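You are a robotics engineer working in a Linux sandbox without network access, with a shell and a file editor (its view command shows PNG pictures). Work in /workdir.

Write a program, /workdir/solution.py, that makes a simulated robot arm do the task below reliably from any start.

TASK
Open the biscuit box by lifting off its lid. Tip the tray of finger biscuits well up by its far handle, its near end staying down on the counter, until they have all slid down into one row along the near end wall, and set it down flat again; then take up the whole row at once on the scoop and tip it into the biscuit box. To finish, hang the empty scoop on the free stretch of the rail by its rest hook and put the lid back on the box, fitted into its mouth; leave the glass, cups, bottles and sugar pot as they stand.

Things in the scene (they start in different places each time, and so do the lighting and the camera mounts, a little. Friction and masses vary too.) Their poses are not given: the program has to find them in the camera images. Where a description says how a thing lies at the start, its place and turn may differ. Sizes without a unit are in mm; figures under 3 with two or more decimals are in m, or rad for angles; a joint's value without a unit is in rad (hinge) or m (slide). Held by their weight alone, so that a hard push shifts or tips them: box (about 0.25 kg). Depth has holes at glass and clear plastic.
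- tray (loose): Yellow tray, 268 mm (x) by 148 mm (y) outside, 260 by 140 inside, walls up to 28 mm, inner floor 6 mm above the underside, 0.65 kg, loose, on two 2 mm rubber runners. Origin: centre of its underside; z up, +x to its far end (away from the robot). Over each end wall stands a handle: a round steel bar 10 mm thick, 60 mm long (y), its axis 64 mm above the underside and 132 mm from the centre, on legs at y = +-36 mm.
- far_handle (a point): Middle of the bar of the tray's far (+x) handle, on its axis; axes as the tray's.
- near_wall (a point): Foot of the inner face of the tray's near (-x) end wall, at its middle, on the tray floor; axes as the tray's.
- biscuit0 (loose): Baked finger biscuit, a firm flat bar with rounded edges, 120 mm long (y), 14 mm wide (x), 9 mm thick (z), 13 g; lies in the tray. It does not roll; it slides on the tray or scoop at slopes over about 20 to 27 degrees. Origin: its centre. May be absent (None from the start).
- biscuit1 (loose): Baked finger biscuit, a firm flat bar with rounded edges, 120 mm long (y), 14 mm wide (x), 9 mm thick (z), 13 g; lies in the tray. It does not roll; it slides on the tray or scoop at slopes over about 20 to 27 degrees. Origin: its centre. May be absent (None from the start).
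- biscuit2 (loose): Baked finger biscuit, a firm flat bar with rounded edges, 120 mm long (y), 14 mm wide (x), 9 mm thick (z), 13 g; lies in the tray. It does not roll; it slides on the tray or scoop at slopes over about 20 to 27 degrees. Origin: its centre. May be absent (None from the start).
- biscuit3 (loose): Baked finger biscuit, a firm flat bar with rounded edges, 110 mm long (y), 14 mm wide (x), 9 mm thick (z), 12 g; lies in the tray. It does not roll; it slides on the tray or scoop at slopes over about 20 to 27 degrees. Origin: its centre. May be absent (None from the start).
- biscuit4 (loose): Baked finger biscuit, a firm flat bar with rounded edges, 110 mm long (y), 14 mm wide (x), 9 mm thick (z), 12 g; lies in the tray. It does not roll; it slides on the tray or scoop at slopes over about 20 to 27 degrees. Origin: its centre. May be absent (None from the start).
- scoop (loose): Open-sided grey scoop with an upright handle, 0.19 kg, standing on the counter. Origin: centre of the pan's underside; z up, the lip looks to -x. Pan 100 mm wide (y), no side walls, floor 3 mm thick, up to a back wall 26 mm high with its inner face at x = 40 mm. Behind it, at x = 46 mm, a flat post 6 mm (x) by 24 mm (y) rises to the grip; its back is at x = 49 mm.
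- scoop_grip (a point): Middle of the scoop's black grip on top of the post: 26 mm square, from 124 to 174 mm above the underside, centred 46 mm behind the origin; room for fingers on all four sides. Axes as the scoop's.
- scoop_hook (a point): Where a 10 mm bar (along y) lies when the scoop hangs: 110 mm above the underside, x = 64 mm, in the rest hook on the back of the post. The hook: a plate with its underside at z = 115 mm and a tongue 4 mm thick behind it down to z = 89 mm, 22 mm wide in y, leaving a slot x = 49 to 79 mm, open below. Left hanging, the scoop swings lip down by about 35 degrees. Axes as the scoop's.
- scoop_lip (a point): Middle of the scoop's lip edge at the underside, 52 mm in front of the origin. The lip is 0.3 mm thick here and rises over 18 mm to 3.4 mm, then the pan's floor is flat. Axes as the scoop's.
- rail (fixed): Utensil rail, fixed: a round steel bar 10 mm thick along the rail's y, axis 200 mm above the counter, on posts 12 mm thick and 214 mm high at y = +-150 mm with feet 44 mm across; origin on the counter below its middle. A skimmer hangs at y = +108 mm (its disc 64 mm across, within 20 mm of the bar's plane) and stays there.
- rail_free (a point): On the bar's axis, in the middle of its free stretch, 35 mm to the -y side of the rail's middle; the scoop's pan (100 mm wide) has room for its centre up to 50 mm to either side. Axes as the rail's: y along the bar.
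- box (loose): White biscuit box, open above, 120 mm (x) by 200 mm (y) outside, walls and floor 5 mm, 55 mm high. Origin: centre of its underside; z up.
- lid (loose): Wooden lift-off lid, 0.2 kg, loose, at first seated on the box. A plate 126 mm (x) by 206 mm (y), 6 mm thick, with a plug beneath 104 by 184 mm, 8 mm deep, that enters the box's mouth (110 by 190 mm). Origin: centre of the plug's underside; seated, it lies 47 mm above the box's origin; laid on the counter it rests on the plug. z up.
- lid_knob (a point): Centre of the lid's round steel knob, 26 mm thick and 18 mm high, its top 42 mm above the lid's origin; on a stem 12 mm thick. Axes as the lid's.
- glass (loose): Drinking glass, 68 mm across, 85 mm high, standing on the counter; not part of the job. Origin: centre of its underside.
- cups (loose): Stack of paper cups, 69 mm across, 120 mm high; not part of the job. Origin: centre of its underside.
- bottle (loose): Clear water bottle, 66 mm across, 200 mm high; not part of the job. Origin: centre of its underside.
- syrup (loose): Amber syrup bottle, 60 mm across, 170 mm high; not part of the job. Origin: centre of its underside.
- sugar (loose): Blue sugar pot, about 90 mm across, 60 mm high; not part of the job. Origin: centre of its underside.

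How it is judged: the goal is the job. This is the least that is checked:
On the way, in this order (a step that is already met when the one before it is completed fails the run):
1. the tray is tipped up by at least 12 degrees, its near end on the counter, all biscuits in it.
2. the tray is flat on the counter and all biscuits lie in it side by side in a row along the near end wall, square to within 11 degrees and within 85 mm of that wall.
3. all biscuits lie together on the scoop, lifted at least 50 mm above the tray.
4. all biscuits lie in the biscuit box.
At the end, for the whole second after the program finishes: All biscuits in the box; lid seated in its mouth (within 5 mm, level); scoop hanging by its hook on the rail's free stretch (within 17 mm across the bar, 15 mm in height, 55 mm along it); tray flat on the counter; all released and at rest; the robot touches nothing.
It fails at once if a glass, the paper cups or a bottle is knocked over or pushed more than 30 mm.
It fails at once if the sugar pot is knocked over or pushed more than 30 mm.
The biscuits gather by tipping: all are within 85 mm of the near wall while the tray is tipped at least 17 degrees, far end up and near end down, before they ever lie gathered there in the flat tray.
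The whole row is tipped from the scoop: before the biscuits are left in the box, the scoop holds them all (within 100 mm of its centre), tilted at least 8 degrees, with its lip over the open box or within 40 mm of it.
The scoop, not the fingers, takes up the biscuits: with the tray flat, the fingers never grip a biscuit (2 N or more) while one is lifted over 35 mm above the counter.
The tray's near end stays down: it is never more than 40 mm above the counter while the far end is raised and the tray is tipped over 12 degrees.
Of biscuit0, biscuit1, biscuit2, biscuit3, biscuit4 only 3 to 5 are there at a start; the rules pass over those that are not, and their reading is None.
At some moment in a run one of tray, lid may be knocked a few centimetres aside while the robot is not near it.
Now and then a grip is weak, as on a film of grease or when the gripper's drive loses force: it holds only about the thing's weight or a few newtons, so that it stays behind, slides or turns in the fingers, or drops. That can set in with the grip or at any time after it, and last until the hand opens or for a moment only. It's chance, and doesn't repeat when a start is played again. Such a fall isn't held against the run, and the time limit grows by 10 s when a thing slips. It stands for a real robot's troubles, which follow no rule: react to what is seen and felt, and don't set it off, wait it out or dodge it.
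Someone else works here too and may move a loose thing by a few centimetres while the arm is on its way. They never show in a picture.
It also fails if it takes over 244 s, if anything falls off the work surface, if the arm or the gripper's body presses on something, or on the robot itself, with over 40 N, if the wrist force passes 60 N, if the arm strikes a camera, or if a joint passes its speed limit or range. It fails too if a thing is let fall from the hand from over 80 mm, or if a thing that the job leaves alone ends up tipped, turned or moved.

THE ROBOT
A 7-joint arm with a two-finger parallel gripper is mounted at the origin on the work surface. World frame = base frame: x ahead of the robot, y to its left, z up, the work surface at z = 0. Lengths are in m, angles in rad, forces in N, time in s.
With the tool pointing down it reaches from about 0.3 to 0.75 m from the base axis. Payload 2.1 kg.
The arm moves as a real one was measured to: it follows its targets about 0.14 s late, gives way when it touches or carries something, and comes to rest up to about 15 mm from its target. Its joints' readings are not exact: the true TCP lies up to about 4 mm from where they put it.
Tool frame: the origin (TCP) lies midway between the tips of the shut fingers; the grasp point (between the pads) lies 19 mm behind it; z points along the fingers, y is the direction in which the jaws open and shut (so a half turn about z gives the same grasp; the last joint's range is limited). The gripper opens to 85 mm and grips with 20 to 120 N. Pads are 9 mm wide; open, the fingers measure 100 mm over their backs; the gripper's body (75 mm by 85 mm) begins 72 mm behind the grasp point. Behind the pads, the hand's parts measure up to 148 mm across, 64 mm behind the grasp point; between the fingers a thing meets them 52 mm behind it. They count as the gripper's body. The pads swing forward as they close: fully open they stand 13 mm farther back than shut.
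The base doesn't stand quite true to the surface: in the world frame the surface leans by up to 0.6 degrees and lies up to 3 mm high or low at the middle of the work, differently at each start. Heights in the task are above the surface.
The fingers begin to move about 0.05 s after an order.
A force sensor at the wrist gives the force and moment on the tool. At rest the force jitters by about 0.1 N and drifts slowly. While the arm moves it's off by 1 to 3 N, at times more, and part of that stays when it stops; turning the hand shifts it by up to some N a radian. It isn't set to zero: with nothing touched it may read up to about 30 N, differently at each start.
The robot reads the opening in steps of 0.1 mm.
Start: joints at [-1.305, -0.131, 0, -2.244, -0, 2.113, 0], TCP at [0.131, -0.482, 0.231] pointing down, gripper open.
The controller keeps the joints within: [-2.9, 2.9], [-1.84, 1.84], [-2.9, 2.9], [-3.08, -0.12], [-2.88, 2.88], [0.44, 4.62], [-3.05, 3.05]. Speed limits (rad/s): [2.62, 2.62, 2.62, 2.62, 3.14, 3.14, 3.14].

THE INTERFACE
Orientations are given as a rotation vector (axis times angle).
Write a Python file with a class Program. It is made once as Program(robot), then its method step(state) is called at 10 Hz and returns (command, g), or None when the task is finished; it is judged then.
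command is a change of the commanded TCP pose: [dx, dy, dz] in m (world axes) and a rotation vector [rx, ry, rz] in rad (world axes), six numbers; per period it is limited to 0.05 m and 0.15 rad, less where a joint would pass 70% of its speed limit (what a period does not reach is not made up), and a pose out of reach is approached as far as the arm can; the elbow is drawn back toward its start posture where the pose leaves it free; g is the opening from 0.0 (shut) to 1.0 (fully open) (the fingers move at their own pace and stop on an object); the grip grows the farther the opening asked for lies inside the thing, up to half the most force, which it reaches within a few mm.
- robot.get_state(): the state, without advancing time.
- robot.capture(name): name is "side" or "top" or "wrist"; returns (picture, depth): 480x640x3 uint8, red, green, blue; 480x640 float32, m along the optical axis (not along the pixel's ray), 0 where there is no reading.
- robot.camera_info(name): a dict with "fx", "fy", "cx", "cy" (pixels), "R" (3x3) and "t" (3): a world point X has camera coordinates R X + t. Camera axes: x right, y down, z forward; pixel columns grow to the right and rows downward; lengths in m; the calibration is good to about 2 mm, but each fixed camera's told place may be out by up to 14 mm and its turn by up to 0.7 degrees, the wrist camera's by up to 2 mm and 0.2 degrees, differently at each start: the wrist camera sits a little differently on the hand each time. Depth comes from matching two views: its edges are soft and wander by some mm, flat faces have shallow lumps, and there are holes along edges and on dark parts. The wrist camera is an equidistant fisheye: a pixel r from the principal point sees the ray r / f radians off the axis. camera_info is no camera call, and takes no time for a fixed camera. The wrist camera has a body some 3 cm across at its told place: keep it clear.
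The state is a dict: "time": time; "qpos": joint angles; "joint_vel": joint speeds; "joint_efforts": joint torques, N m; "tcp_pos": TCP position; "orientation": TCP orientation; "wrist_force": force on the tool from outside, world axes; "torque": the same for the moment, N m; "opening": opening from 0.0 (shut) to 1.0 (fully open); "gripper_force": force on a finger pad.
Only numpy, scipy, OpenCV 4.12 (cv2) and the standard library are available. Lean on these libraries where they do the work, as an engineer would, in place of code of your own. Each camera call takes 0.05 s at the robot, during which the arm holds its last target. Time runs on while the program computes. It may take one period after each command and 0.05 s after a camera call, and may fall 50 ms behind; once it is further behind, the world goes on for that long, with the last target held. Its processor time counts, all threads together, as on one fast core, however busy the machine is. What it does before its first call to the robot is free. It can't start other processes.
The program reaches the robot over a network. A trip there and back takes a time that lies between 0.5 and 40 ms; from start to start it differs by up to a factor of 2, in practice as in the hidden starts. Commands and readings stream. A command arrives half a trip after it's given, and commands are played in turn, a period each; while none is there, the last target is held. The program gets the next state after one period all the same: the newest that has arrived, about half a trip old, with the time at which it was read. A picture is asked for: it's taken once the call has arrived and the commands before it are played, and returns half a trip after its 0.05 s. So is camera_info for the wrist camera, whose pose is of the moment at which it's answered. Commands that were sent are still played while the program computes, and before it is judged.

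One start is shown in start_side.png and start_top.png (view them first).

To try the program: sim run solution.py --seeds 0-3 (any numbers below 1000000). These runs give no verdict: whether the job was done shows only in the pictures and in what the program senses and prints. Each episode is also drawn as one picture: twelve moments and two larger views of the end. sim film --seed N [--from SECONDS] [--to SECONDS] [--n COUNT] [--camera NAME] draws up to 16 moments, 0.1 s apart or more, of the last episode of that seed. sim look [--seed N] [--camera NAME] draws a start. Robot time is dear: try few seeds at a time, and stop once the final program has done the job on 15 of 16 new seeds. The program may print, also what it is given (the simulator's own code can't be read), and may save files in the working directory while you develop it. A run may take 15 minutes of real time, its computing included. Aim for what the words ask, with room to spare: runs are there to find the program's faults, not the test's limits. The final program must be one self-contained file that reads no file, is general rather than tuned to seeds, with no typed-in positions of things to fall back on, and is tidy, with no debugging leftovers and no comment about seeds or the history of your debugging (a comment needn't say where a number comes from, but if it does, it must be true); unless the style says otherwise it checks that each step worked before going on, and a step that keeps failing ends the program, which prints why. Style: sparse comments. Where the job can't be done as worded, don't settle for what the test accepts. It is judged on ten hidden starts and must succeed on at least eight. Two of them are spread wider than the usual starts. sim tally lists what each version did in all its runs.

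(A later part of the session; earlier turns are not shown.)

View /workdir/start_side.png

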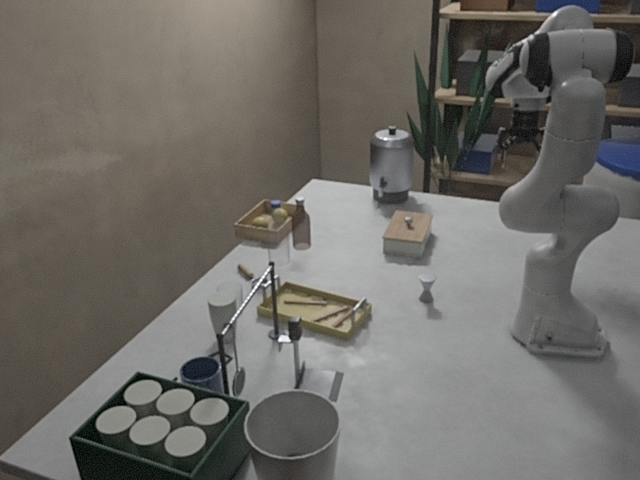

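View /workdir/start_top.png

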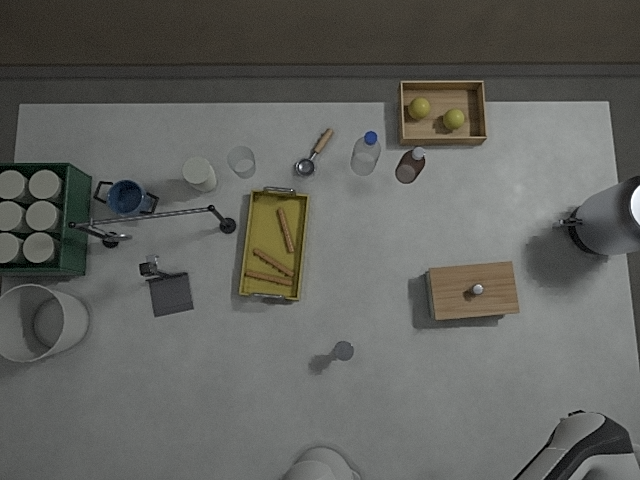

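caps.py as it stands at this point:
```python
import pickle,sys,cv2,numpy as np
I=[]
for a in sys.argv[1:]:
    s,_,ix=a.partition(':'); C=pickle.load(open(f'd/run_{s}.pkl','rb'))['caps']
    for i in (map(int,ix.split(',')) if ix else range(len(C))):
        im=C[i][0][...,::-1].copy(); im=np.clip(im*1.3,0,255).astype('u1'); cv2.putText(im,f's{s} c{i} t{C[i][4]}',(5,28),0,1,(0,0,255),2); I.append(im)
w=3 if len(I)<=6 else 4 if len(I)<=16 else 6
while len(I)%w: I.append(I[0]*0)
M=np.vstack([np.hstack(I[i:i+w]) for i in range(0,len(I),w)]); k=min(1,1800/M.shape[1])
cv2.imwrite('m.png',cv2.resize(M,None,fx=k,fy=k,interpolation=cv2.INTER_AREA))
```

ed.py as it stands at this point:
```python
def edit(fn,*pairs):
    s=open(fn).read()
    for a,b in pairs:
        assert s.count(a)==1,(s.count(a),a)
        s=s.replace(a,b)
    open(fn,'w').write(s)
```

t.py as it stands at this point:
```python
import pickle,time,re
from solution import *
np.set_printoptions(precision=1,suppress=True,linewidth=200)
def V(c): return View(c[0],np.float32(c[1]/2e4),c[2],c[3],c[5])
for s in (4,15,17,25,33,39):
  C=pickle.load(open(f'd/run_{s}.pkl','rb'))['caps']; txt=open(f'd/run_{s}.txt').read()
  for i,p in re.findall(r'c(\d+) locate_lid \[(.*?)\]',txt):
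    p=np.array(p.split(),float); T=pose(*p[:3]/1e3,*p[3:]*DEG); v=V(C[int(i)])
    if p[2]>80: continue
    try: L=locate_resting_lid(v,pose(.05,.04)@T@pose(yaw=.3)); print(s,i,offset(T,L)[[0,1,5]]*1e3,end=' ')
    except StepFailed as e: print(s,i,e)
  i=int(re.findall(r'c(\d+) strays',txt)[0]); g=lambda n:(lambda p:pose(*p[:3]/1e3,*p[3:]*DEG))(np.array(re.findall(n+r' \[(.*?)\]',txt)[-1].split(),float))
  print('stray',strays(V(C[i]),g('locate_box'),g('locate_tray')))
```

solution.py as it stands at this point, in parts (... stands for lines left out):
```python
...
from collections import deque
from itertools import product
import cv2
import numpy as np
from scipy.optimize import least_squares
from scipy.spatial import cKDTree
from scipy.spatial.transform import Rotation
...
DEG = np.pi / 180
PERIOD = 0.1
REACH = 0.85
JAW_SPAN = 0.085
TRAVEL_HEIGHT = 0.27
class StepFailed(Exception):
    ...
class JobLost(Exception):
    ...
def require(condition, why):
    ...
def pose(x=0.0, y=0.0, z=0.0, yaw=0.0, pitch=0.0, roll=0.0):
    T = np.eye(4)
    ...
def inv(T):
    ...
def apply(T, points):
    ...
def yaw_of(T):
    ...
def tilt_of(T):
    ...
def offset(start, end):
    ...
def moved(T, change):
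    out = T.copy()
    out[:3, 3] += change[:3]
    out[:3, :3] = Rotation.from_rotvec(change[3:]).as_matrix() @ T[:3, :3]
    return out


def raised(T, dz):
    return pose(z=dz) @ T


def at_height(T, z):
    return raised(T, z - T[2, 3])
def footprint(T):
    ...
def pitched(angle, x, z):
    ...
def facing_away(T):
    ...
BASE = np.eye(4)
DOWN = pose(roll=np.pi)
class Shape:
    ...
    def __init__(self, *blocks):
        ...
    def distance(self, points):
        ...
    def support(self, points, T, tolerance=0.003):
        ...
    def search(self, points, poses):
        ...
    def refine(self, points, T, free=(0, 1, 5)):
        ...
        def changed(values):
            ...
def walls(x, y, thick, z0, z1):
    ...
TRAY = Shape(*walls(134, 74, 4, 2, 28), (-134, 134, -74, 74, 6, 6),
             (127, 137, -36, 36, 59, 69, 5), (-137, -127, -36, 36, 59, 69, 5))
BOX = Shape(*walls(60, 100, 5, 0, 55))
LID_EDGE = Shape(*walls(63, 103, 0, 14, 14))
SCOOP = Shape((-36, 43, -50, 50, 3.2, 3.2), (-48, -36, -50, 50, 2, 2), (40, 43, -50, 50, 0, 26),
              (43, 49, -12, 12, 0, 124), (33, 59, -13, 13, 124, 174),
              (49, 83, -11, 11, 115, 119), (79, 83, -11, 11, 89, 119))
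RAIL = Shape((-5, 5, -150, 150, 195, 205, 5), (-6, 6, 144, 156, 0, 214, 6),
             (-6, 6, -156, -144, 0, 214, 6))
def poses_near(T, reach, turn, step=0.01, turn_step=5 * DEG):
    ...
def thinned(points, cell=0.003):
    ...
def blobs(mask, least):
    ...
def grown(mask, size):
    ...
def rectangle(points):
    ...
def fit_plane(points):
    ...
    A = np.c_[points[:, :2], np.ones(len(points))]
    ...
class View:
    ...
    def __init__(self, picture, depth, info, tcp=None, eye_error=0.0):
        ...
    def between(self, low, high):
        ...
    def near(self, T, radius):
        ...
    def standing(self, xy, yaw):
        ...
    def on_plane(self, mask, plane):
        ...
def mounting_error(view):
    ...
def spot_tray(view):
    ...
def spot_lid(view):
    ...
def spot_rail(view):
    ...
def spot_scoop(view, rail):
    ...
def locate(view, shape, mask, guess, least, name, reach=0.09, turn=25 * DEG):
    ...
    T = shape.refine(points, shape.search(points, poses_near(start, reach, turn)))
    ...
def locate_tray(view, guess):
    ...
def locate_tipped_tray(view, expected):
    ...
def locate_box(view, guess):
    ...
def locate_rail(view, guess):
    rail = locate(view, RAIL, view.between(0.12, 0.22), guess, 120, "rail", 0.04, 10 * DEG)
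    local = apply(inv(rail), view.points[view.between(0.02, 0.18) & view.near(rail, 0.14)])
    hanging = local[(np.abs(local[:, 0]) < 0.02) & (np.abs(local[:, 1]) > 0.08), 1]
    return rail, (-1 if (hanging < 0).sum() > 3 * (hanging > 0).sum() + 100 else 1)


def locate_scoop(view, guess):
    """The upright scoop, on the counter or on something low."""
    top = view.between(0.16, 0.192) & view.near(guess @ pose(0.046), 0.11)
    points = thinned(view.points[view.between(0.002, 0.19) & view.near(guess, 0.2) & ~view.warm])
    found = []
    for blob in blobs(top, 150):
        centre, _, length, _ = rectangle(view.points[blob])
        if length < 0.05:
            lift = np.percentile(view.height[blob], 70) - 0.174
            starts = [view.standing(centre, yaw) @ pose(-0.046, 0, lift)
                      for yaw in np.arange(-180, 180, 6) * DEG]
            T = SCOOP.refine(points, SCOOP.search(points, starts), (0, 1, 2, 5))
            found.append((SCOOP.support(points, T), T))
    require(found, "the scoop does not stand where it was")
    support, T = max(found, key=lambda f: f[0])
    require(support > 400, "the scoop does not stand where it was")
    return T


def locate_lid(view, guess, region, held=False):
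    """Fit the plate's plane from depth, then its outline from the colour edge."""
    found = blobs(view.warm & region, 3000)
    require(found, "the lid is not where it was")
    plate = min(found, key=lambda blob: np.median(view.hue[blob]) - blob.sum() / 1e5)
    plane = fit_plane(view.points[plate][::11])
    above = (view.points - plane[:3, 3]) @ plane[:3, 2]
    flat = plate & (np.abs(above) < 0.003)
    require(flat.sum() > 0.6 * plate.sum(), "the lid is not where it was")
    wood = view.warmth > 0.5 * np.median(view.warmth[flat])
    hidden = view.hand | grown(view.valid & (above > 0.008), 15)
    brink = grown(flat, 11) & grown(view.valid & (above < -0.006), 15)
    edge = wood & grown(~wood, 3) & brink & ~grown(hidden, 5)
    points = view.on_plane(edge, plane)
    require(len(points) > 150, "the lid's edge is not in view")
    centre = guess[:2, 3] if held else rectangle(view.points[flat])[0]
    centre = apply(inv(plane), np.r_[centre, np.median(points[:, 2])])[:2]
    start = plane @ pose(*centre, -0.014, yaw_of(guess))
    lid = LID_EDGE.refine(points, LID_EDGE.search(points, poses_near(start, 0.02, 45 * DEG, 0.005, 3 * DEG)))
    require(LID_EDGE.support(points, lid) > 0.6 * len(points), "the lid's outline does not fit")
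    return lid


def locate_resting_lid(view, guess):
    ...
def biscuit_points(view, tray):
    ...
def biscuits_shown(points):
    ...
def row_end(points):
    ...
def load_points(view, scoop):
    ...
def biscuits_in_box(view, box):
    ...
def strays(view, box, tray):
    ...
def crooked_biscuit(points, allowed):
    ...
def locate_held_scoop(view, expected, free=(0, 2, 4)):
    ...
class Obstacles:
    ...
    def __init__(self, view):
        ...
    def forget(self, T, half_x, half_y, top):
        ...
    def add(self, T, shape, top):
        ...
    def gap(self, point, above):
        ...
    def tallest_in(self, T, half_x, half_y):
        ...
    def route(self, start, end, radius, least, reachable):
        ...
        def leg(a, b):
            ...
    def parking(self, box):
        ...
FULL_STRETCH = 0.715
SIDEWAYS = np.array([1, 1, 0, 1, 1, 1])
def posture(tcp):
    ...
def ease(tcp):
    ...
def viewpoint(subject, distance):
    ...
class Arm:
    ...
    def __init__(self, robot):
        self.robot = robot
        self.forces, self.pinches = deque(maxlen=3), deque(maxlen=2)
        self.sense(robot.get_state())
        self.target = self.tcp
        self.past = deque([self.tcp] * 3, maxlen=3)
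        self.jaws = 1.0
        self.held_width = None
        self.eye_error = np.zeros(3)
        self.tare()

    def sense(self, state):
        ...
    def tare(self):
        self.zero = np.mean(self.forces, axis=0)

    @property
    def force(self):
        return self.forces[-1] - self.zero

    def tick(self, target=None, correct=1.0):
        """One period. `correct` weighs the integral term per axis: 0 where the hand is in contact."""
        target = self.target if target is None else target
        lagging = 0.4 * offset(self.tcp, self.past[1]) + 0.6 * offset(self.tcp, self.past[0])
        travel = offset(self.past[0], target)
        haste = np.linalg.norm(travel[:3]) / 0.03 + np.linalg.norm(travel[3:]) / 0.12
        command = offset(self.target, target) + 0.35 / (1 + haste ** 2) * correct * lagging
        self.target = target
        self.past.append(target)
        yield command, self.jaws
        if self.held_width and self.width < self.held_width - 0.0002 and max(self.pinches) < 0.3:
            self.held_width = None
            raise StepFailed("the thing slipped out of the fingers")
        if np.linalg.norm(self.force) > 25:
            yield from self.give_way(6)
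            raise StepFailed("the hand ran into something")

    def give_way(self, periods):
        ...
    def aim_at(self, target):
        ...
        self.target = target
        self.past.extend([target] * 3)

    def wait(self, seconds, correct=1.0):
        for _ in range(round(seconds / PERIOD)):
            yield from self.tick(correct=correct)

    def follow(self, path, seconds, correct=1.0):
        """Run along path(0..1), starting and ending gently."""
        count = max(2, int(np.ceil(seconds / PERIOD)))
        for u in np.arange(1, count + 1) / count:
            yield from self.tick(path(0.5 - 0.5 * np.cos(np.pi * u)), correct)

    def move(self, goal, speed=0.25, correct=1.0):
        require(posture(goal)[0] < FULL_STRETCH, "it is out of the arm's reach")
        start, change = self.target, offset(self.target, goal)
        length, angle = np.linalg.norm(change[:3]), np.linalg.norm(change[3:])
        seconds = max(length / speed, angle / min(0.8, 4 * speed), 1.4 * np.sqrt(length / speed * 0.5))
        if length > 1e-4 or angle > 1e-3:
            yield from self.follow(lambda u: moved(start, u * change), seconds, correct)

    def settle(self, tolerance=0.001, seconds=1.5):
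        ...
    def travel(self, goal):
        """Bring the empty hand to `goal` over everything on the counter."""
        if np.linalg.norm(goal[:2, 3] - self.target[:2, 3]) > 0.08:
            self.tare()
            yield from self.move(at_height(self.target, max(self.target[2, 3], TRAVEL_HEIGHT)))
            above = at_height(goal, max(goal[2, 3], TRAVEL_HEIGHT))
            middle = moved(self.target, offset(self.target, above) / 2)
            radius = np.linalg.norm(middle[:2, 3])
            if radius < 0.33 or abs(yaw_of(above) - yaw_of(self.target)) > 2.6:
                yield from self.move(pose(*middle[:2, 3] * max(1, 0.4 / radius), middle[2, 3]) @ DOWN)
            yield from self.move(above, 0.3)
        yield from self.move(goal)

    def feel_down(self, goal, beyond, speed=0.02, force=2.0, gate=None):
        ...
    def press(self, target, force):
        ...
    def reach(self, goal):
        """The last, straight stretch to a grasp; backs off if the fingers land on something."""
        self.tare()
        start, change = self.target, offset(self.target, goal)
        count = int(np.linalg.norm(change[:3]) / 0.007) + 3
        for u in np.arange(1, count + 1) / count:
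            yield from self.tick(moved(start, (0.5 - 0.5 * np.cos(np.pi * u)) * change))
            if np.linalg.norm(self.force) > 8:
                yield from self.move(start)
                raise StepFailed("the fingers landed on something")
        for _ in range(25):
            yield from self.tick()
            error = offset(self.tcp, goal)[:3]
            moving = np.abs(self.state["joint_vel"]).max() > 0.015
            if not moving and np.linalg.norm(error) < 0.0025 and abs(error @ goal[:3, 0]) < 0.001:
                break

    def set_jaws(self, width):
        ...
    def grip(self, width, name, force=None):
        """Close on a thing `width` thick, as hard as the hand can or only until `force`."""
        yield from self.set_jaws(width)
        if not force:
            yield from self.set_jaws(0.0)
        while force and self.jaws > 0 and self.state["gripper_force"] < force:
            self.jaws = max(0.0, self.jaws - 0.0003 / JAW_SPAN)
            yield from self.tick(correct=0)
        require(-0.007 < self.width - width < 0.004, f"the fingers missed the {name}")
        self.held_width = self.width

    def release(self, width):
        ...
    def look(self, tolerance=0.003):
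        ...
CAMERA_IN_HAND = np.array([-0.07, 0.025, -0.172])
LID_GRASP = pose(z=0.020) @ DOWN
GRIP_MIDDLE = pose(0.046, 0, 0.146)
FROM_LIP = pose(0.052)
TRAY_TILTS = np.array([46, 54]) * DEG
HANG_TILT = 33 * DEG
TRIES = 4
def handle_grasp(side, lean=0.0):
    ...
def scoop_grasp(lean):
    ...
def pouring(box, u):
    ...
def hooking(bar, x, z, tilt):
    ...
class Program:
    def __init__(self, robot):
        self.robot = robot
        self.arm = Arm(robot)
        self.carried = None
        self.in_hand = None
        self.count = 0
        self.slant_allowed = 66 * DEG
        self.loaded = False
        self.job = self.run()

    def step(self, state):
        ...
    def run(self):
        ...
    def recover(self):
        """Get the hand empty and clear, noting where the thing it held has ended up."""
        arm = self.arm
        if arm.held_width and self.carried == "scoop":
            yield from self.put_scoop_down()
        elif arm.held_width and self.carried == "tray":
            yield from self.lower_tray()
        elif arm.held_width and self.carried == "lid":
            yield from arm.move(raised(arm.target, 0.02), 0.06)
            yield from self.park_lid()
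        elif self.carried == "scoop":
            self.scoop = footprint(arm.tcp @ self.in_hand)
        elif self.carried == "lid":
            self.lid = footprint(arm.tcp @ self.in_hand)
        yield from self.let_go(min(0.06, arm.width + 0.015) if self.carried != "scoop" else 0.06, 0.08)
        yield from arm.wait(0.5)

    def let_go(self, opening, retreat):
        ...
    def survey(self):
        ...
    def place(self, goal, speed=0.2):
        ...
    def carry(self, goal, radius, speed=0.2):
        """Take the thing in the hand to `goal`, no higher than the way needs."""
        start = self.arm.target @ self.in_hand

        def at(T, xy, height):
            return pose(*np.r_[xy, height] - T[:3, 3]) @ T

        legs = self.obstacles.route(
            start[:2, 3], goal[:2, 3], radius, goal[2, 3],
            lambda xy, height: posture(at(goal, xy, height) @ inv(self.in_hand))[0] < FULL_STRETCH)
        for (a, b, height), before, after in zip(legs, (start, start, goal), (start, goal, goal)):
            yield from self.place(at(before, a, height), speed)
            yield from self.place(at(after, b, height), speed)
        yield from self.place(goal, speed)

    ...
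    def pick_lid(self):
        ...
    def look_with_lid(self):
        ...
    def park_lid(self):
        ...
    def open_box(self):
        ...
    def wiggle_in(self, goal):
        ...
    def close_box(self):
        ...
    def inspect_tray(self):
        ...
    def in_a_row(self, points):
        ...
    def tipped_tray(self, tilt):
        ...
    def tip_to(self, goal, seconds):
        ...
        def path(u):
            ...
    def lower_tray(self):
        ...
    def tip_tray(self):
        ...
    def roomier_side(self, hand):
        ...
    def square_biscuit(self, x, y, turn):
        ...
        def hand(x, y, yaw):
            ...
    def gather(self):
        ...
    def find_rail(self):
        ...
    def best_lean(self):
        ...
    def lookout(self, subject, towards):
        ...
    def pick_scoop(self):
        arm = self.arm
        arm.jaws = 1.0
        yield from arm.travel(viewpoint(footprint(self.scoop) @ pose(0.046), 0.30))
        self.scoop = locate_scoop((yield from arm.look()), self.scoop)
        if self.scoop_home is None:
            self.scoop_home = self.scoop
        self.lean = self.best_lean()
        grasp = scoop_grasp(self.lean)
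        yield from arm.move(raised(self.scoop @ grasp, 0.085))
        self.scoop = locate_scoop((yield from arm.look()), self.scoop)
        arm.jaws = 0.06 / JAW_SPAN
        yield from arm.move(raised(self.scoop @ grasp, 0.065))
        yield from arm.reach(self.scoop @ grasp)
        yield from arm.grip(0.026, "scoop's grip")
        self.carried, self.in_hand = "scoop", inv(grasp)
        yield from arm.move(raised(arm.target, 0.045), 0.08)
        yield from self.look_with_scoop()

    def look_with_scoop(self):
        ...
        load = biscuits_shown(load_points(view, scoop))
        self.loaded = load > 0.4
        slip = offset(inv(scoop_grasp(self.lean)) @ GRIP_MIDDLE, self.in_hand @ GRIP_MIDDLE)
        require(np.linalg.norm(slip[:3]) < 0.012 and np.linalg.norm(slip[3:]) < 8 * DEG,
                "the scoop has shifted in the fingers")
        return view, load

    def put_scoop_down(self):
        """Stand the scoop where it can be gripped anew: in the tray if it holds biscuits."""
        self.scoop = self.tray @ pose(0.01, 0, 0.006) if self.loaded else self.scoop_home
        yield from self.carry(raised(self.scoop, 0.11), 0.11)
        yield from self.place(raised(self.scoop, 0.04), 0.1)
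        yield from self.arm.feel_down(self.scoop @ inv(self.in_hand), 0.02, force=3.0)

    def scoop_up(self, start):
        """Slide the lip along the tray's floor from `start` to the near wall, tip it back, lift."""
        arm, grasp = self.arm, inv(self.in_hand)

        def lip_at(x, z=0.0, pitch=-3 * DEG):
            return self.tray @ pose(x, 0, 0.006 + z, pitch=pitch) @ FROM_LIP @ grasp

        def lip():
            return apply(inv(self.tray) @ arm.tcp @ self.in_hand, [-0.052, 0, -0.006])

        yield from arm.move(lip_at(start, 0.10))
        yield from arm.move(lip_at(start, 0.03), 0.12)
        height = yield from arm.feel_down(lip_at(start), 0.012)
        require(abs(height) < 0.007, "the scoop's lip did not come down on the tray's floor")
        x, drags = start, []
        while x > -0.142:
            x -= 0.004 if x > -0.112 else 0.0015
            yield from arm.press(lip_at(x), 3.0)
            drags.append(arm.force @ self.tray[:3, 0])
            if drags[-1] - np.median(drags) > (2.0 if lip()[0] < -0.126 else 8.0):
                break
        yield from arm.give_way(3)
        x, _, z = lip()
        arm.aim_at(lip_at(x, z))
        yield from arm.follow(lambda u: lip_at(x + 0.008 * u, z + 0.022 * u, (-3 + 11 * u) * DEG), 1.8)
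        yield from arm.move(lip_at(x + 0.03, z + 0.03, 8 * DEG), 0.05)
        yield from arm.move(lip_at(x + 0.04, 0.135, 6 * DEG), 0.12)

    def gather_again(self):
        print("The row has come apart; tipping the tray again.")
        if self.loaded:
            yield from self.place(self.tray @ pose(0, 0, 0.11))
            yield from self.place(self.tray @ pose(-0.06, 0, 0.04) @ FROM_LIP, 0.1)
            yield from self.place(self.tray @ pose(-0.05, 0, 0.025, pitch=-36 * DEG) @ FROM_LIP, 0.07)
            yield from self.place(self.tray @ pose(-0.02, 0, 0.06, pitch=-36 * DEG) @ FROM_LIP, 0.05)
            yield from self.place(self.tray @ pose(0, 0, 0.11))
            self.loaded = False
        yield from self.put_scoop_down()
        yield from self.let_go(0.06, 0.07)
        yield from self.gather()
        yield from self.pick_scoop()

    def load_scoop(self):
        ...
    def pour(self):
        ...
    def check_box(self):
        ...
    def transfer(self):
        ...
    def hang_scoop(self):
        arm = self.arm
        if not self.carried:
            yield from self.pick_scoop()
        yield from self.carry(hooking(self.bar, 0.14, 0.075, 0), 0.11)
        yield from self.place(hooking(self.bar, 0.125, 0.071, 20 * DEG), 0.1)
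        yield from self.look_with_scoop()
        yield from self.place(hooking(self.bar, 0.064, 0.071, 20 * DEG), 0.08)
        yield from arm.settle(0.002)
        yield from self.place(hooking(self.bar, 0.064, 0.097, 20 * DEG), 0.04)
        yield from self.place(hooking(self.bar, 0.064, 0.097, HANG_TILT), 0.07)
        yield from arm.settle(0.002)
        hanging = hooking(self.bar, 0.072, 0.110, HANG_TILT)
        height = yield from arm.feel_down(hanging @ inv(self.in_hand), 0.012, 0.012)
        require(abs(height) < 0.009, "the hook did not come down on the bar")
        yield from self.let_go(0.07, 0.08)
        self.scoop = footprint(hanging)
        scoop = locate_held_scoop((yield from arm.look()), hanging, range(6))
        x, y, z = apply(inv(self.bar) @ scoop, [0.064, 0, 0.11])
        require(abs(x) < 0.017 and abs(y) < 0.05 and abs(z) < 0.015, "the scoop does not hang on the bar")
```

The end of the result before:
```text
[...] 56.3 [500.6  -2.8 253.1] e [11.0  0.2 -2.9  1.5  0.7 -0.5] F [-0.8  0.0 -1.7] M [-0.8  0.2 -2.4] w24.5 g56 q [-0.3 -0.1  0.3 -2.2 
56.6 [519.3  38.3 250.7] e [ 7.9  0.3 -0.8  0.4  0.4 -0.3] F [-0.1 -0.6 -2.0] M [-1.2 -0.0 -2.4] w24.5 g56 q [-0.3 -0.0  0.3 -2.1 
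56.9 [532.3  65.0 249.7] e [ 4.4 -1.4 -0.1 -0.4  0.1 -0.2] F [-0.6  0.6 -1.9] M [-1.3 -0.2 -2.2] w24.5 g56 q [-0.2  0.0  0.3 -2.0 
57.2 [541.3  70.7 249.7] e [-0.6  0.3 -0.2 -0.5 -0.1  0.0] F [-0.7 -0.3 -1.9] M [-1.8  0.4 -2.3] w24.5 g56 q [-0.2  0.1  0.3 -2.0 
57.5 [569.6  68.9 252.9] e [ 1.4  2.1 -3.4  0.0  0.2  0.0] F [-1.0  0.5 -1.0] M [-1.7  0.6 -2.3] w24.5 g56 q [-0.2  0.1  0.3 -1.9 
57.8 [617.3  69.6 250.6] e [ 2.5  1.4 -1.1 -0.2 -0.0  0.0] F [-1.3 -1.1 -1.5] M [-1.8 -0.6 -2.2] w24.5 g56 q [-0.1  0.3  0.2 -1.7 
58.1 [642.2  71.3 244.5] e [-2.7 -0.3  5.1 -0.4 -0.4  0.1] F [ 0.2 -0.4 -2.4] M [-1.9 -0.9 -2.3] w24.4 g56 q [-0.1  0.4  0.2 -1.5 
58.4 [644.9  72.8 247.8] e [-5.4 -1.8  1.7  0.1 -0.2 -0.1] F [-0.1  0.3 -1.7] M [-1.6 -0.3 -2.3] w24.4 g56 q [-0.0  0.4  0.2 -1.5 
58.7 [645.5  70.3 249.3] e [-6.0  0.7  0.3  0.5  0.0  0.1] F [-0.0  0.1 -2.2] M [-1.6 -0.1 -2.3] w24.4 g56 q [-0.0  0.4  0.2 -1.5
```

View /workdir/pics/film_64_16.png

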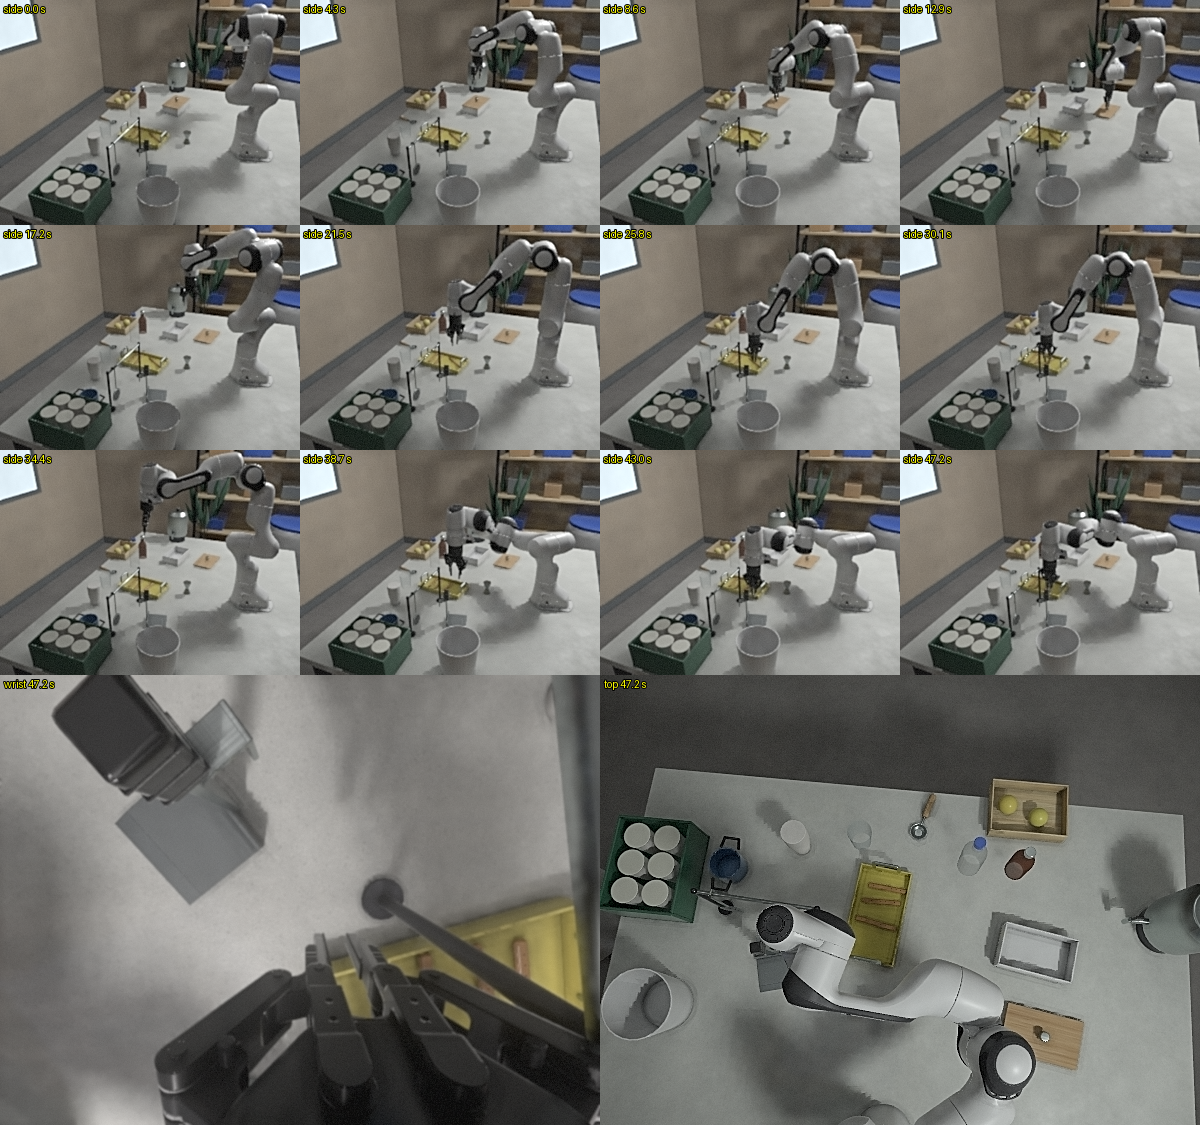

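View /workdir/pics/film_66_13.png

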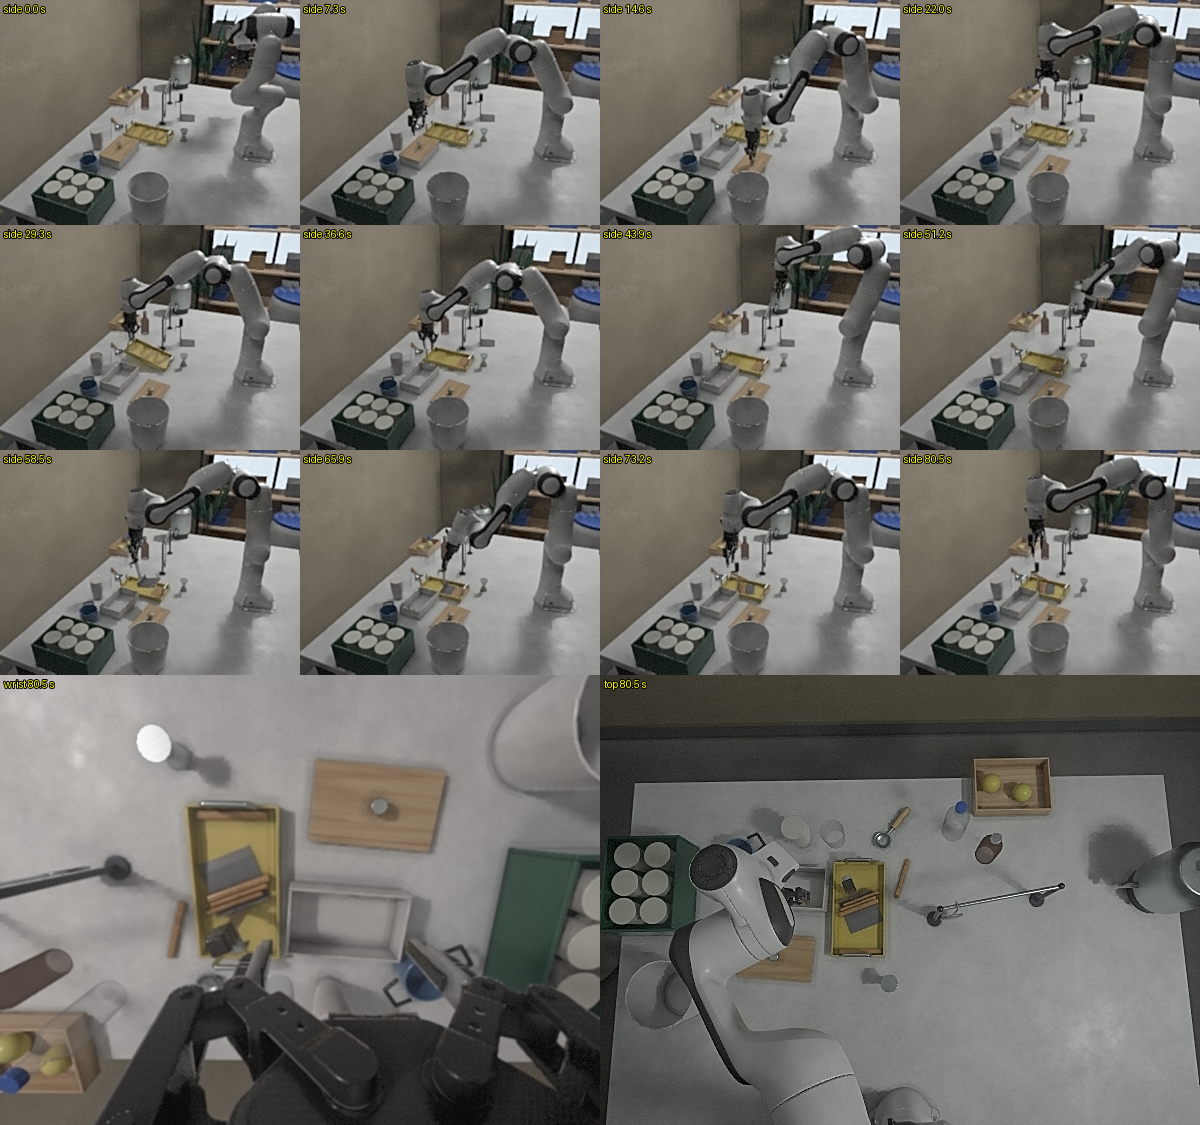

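```bash
cd /workdir; python3 caps.py 12:15,16,17,18 13:15,16 14:18,19,20,21,22,23; sed -n '/INJECT/,/scoop_up/p' d/run_14.txt | grep -v shown
```

View /workdir/m.png

```text
86.3 !! INJECT
86.5 !! pinch 4.5 25.7
92.7 > carry [array([583.1,  79.3, 125. ,  -9.4,   4. ,  -0. ]), 110.0, 150.0]
95.0 c18 locate_held_scoop [620.2  75.1 116.4  -9.4  -9.9  -0.1] vs [ 36.3  -0.   -6.9   0.  -13.9  -0. ]
95.0 ## transfer, try 2: the scoop has shifted in the fingers
95.0 > recover []
95.0 > put_scoop_down []
95.0 > carry [array([584.8, -62.9, 117.2,  -9.4,  -0.1,   0. ]), 110.0]
99.3    feel_down 8.7 w 25.9 4 F [0.7 0.5 2.6] err [ 1.3 -0.8  0.  -0.2  0.2 -0. ]
101.1 > transfer []
101.1 > pick_scoop []
102.8 c19 locate_scoop [596.2 -62.2   7.5  -8.8  -0.2   0.1]
102.8 lean -3.1805546814635168e-15
104.2 c20 locate_scoop [596.  -62.9   7.1  -9.2  -0.1   0.1]
106.1    reach None w 60.0 0 F [0.  0.  0.3] err [-0.   0.1 -1.   0.2 -0.1  0.1]
106.9    grip None w 24.6 59 F [-0.4  0.   1.1] err [-0.8  0.6 -1.4  0.2  0.1 -0. ]
108.7 c21 locate_held_scoop [594.8 -63.7  53.1  -9.1  -0.5  -0. ] vs [ 0.3  0.  -1.4  0.  -0.4  0. ]
108.7 > load_scoop []
108.7 > carry [array([583.1,  79.3, 125. ,  -9.4,   4. ,  -0. ]), 110.0, 150.0]
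111.5 c22 locate_held_scoop [584.6  82.1 124.5  -9.5   4.3   0.1] vs [-0.1 -0.  -0.2 -0.   0.2  0. ]
111.5 c22 locate_tray [575.2 -60.9   0.7  -9.6  -0.    0.1]
111.5 c22 row_end 14.7
111.5 c22 row_end 14.7
111.5 > scoop_up [-92.1]
```

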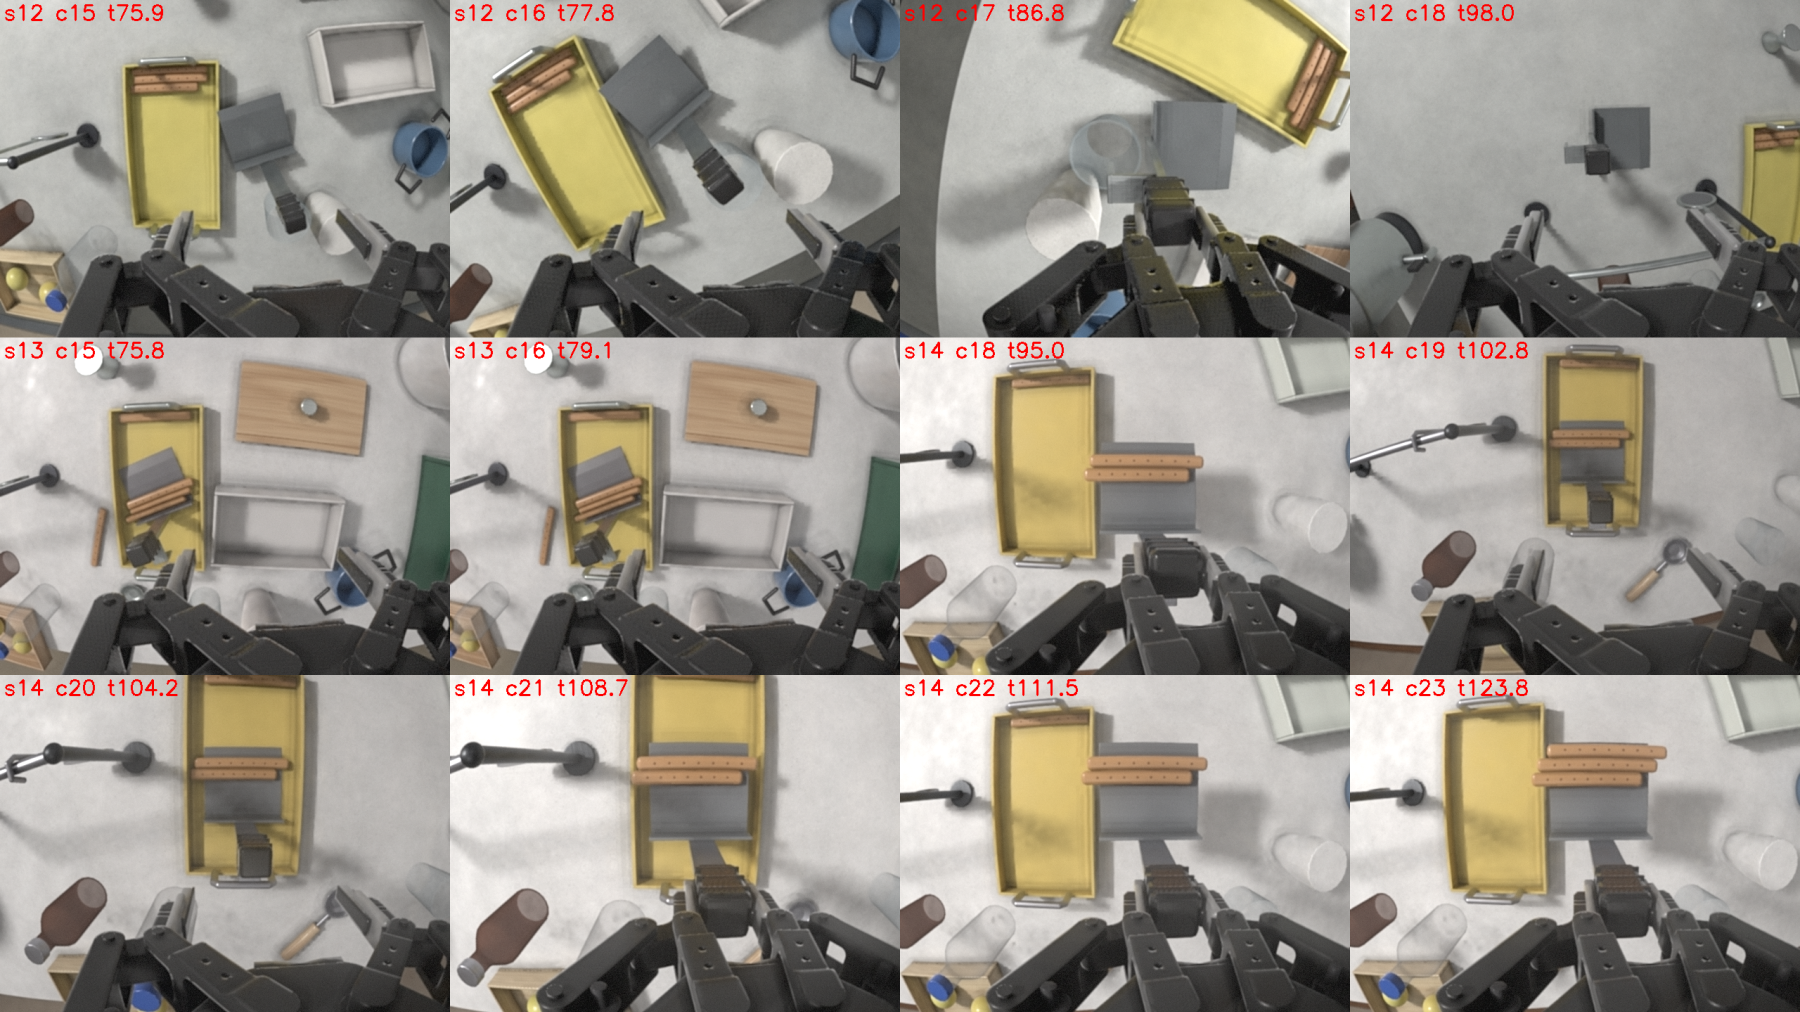

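```bash
cd /workdir; python3 - <<'E'
from ed import edit
s=open('p1.py').read(); a=s.index("def locate_scoop"); b=s.index("def locate_lid")
s=s[:a]+'''def locate_scoop(view, guess):
    """The standing scoop; after a fall it may lean on something."""
    top = view.between(0.14, 0.215) & view.near(guess @ pose(0.046), 0.14)
    points = thinned(view.points[view.between(0.002, 0.215) & view.near(guess, 0.22) & ~view.warm])
    yaws = [pose(yaw=yaw) for yaw in np.arange(-180, 180, 6) * DEG]
    leans = [pose(pitch=p, roll=r) for p, r in product(np.arange(-32, 33, 8) * DEG, repeat=2)]
    found = []
    for blob in blobs(top, 300):
        cap = view.points[blob & (view.height > np.percentile(view.height[blob], 97) - 0.012)]
        if rectangle(cap)[2] > 0.05:
            continue
        summit = view.ground @ pose(*np.median(apply(inv(view.ground), cap), axis=0))
        close = points[np.linalg.norm(points[:, :2] - summit[:2, 3], axis=1) < 0.17]
        for turns, free, trust in ((yaws, (0, 1, 2, 5), 1.15),
                                   ([y @ lean for y in yaws[::2] for lean in leans], range(6), 1.0)):
            start = SCOOP.search(close, summit @ np.array(turns) @ pose(-0.046, 0, -0.174))
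            T = SCOOP.refine(close, start, free)
            found.append((trust * SCOOP.support(close, T, 0.002), T))
    support, T = max(found, key=lambda f: f[0], default=(0, None))
    require(support > 400, "the scoop does not stand where it was")
    return T


'''+s[b:]
open('p1.py','w').write(s)
edit('p1.py',("def raised(",'''def blend(start, end):
    """The straight path (0..1) between two hand poses; it never turns through facing backward."""
    yaw, swing = yaw_of(start), yaw_of(end) - yaw_of(start)
    first, last = pose(yaw=-yaw) @ start, pose(yaw=-yaw - swing) @ end
    change = offset(first, last)

    def path(u):
        T = pose(yaw=yaw + u * swing) @ moved(first, u * change)
        T[:3, 3] = start[:3, 3] + u * (end[:3, 3] - start[:3, 3])
        return T

    return path, np.hypot(swing, np.linalg.norm(change[3:]))


def raised('''))
edit('p2.py',
("""        start, change = self.target, offset(self.target, goal)
        length, angle = np.linalg.norm(change[:3]), np.linalg.norm(change[3:])
""","""        path, angle = blend(self.target, goal)
        length = np.linalg.norm(goal[:3, 3] - self.target[:3, 3])
"""),
("self.follow(lambda u: moved(start, u * change), seconds, correct)","self.follow(path, seconds)"),
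("def move(self, goal, speed=0.25, correct=1.0):","def move(self, goal, speed=0.25):"),
("def follow(self, path, seconds, correct=1.0):","def follow(self, path, seconds):"),
("np.cos(np.pi * u)), correct)","np.cos(np.pi * u)))"),
("""            middle = moved(self.target, offset(self.target, above) / 2)
            radius = np.linalg.norm(middle[:2, 3])
            if radius < 0.33 or abs(yaw_of(above) - yaw_of(self.target)) > 2.6:
                yield from self.move(pose(*middle[:2, 3] * max(1, 0.4 / radius), middle[2, 3]) @ DOWN)
""","""            middle = blend(self.target, above)[0](0.5)
            radius = np.linalg.norm(middle[:2, 3])
            if radius < 0.33:
                middle[:2, 3] *= 0.4 / radius
                yield from self.move(middle, 0.3)
"""),
("        if np.linalg.norm(self.force) > 25:\n","""        if self.held_width and max(self.pinches) < 0.2 * self.held_pinch:
            self.held_pinch = 0.0
            raise StepFailed("the grip has gone weak")
        if np.linalg.norm(lagging[:3]) > 0.08 or np.linalg.norm(lagging[3:]) > 20 * DEG:
            raise JobLost("the arm does not follow its commands")
        if self.push > 22:
"""),
("    def tick(self",'''    @property
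    def push(self):
        """The size of the outside force, without the spikes of a first touch."""
        return min(np.linalg.norm(force - self.zero) for force in list(self.forces)[-2:])

    def tick(self'''),
("np.linalg.norm(self.force) > 8","self.push > 7"),
("        self.held_width = None\n        self.eye_error","        self.held_width, self.held_pinch = None, 0.0\n        self.eye_error"),
("        self.held_width = self.width\n","        self.held_width, self.held_pinch = self.width, self.pinches[-1]\n"),
)
s=open('p3.py').read(); a=s.index("    def put_scoop_down"); b=s.index("    def scoop_up")
s=s[:a]+'''    def put_scoop_down(self, in_tray):
        """Stand the scoop where it can be gripped anew."""
        x, y, _ = apply(inv(self.tray) @ self.arm.tcp, self.in_hand[:3, 3])
        self.scoop = self.tray @ pose(np.clip(x, -0.05, 0.01), 0, 0.006) if in_tray else self.scoop_home
        if not in_tray or abs(y) > 0.02:
            yield from self.carry(raised(self.scoop, 0.11), 0.11)
        yield from self.place(raised(self.scoop, 0.035))
        yield from self.arm.feel_down(self.scoop @ inv(self.in_hand), 0.02, force=3.0)

'''+s[b:]
open('p3.py','w').write(s)
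edit('p3.py',
("""            yield from self.put_scoop_down()
        elif""","""            yield from self.put_scoop_down(in_tray=self.loaded)
        elif"""),
("        yield from self.put_scoop_down()\n        yield from self.let_go","        yield from self.put_scoop_down(in_tray=False)\n        yield from self.let_go"),
("        x, drags = start, []\n","        x, drags = start, []\n        self.loaded = True\n"),
("""        start = self.arm.target @ self.in_hand

""","""        start = footprint(self.arm.target @ self.in_hand) @ inv(footprint(goal)) @ goal

"""),
("            self.scoop_home = self.scoop\n","            self.scoop_home = footprint(self.scoop)\n"),
("""        require(abs(height) < 0.009, "the hook did not come down on the bar")
        yield from self.let_go(0.07, 0.08)
""","""        require(abs(height) < 0.009, "the hook did not come down on the bar")
        self.at_rail = False
        yield from self.let_go(0.07, 0.08)
"""),
("        yield from self.place(hooking(self.bar, 0.064, 0.071, 20 * DEG), 0.08)\n","        self.at_rail = True\n        yield from self.place(hooking(self.bar, 0.064, 0.071, 20 * DEG), 0.08)\n"),
("""HANG_TILT), 0.07)
        yield from arm.settle(0.002)
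""","""HANG_TILT), 0.07)
        yield from self.look_with_scoop()
"""),
("""        if arm.held_width and self.carried == "scoop":
""","""        at_rail, self.at_rail = self.at_rail, False
        if arm.held_width and self.carried == "scoop":
            if at_rail:
                yield from arm.move(raised(arm.target, 0.04), 0.06)
                yield from arm.move(moved(arm.target, np.r_[-0.09 * self.bar[:3, 0], 0, 0, 0]), 0.1)
"""),
("        self.loaded = False\n        self.job","        self.loaded = self.at_rail = False\n        self.job"),
("""        yield from arm.move(raised(arm.target, 0.045), 0.08)
        yield from self.look_with_scoop()
""","""        yield from arm.move(raised(arm.target, 0.045), 0.08)
        yield from self.look_with_scoop()
"""),
("        self.lean = self.best_lean()\n","        self.lean = self.best_lean()\n"),
)
E
cat p1.py p2.py p3.py > solution.py; cat > t.py <<'E'
import pickle,time,re
from solution import *
np.set_printoptions(precision=1,suppress=True,linewidth=200)
def V(c): return View(c[0],np.float32(c[1]/2e4),c[2],c[3],c[5])
f=lambda T:np.r_[T[:3,3]*1e3,Rotation.from_matrix(T[:3,:3]).as_euler('ZYX',degrees=True)]
for s in (12,13,14,4,15,17,25,33,39):
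  C=pickle.load(open(f'd/run_{s}.pkl','rb'))['caps']; txt=open(f'd/run_{s}.txt').read()
  L=re.findall(r'c(\d+) locate_scoop \[(.*?)\]',txt)+([('15','560 150 0 0 0 0')] if s==13 else [])
  for i,p in L:
    p=np.array(p.split(),float); T=pose(*p[:3]/1e3,*p[3:]*DEG); v=V(C[int(i)]); t=time.time()
    try: L=locate_scoop(v,T); print(s,i,f(L),p,round(time.time()-t,2))
    except StepFailed as e: print(s,i,e)
E
python3 t.py
```

```text
12 12 [ 432.1 -280.2    4.1  -10.7   -0.4    0.1] [ 432.1 -280.2    4.1  -10.8   -0.4    0.1] 0.24
12 13 [ 431.9 -280.5    4.1  -11.8   -0.4    0.1] [ 431.9 -280.5    4.1  -11.8   -0.4    0.1] 0.19
12 15 [615.9 182.9  18.2  13.   16.6  -1.9] [645.5 219.9  11.1 -27.9  -0.2   0.1] 0.3
12 16 [616.8 182.4  17.9  12.4  16.6  -2.3] [711.4 162.3   8.7 110.6   0.1  -0.1] 0.24
12 18 [ 484.2 -243.3    4.6  -99.1    0.1    0.4] [ 484.1 -243.3    4.6  -99.     0.1    0.4] 0.22
12 19 [ 483.5 -244.2    4.3  -99.6    0.1    0.3] [ 483.6 -244.2    4.3  -99.7    0.1    0.3] 0.19
13 10 [ 400.6 -220.7    1.    15.1    0.3    0.8] [ 400.6 -220.7    1.    15.1    0.3    0.8] 0.23
13 11 [ 399.7 -221.8    1.    15.2    0.3    0.8] [ 399.7 -221.8    1.    15.2    0.3    0.8] 0.18
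13 15 [547.6 117.9   6.2  20.8   0.5   0.8] [560. 150.   0.   0.   0.   0.] 0.2
14 10 [ 379.1 -371.7    0.5    7.4   -0.3    0.1] [ 379.1 -371.8    0.5    7.4   -0.3    0.1] 0.32
14 11 [ 379.1 -372.4    0.8    7.4   -0.3    0. ] [ 379.1 -372.3    0.8    7.4   -0.3    0. ] 0.2
14 14 [ 384.5 -370.     1.     7.6   -0.4    0. ] [ 384.4 -370.     1.     7.5   -0.4    0. ] 0.18
14 15 [ 383.9 -370.6    0.9    7.3   -0.3    0. ] [ 383.8 -370.5    0.8    7.2   -0.3    0. ] 0.16
14 19 [596.2 -62.1   7.5  -8.8  -0.2   0.1] [596.2 -62.2   7.5  -8.8  -0.2   0.1] 0.2
14 20 [596.  -62.8   7.1  -9.1  -0.1   0.1] [596.  -62.9   7.1  -9.2  -0.1   0.1] 0.23
4 10 [401.  364.1   2.1  27.3   0.5   0.3] [401.1 363.8   2.   27.3   0.5   0.3] 0.19
4 11 [402.6 362.9   1.9  27.2   0.5   0.3] [402.6 363.    1.8  27.2   0.5   0.3] 0.21
15 10 [ 387.8 -318.    -5.   -14.    -0.2    0.8] [ 387.7 -318.2   -5.   -14.1   -0.2    0.8] 0.18
15 11 [ 386.6 -319.5   -4.9  -13.8   -0.2    0.8] [ 386.6 -319.5   -4.9  -13.8   -0.2    0.8] 0.17
17 11 [ 417.  -425.2   -1.8   -0.3   -0.3    0.9] [ 416.9 -425.1   -1.8   -0.3   -0.3    0.9] 0.21
17 12 [ 416.9 -425.    -1.2   -0.6   -0.3    0.9] [ 416.9 -425.2   -1.3   -0.4   -0.3    0.9] 0.24
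25 10 [ 408.2 -319.8    3.3    5.4    0.4    0.2] [ 408.4 -320.1    3.2    5.7    0.4    0.2] 0.19
25 11 [ 407.8 -320.2    3.2    4.9    0.4    0.1] [ 407.9 -320.3    3.2    4.9    0.4    0.1] 0.2
33 10 [ 385.1 -386.6    1.2  -25.8    0.4    0. ] [ 385.  -386.8    1.2  -25.7    0.4    0. ] 0.18
33 11 [ 384.6 -387.4    1.5  -25.7    0.4    0. ] [ 384.8 -387.4    1.5  -25.7    0.4    0. ] 0.21
39 16 [ 378.3 -349.    -2.9   28.9   -0.9    0.5] [ 378.3 -349.    -2.9   29.    -0.9    0.5] 0.2
39 17 [ 377.5 -348.9   -3.    28.4   -0.8    0.5] [ 377.6 -349.2   -3.    28.6   -0.8    0.5] 0.19
```

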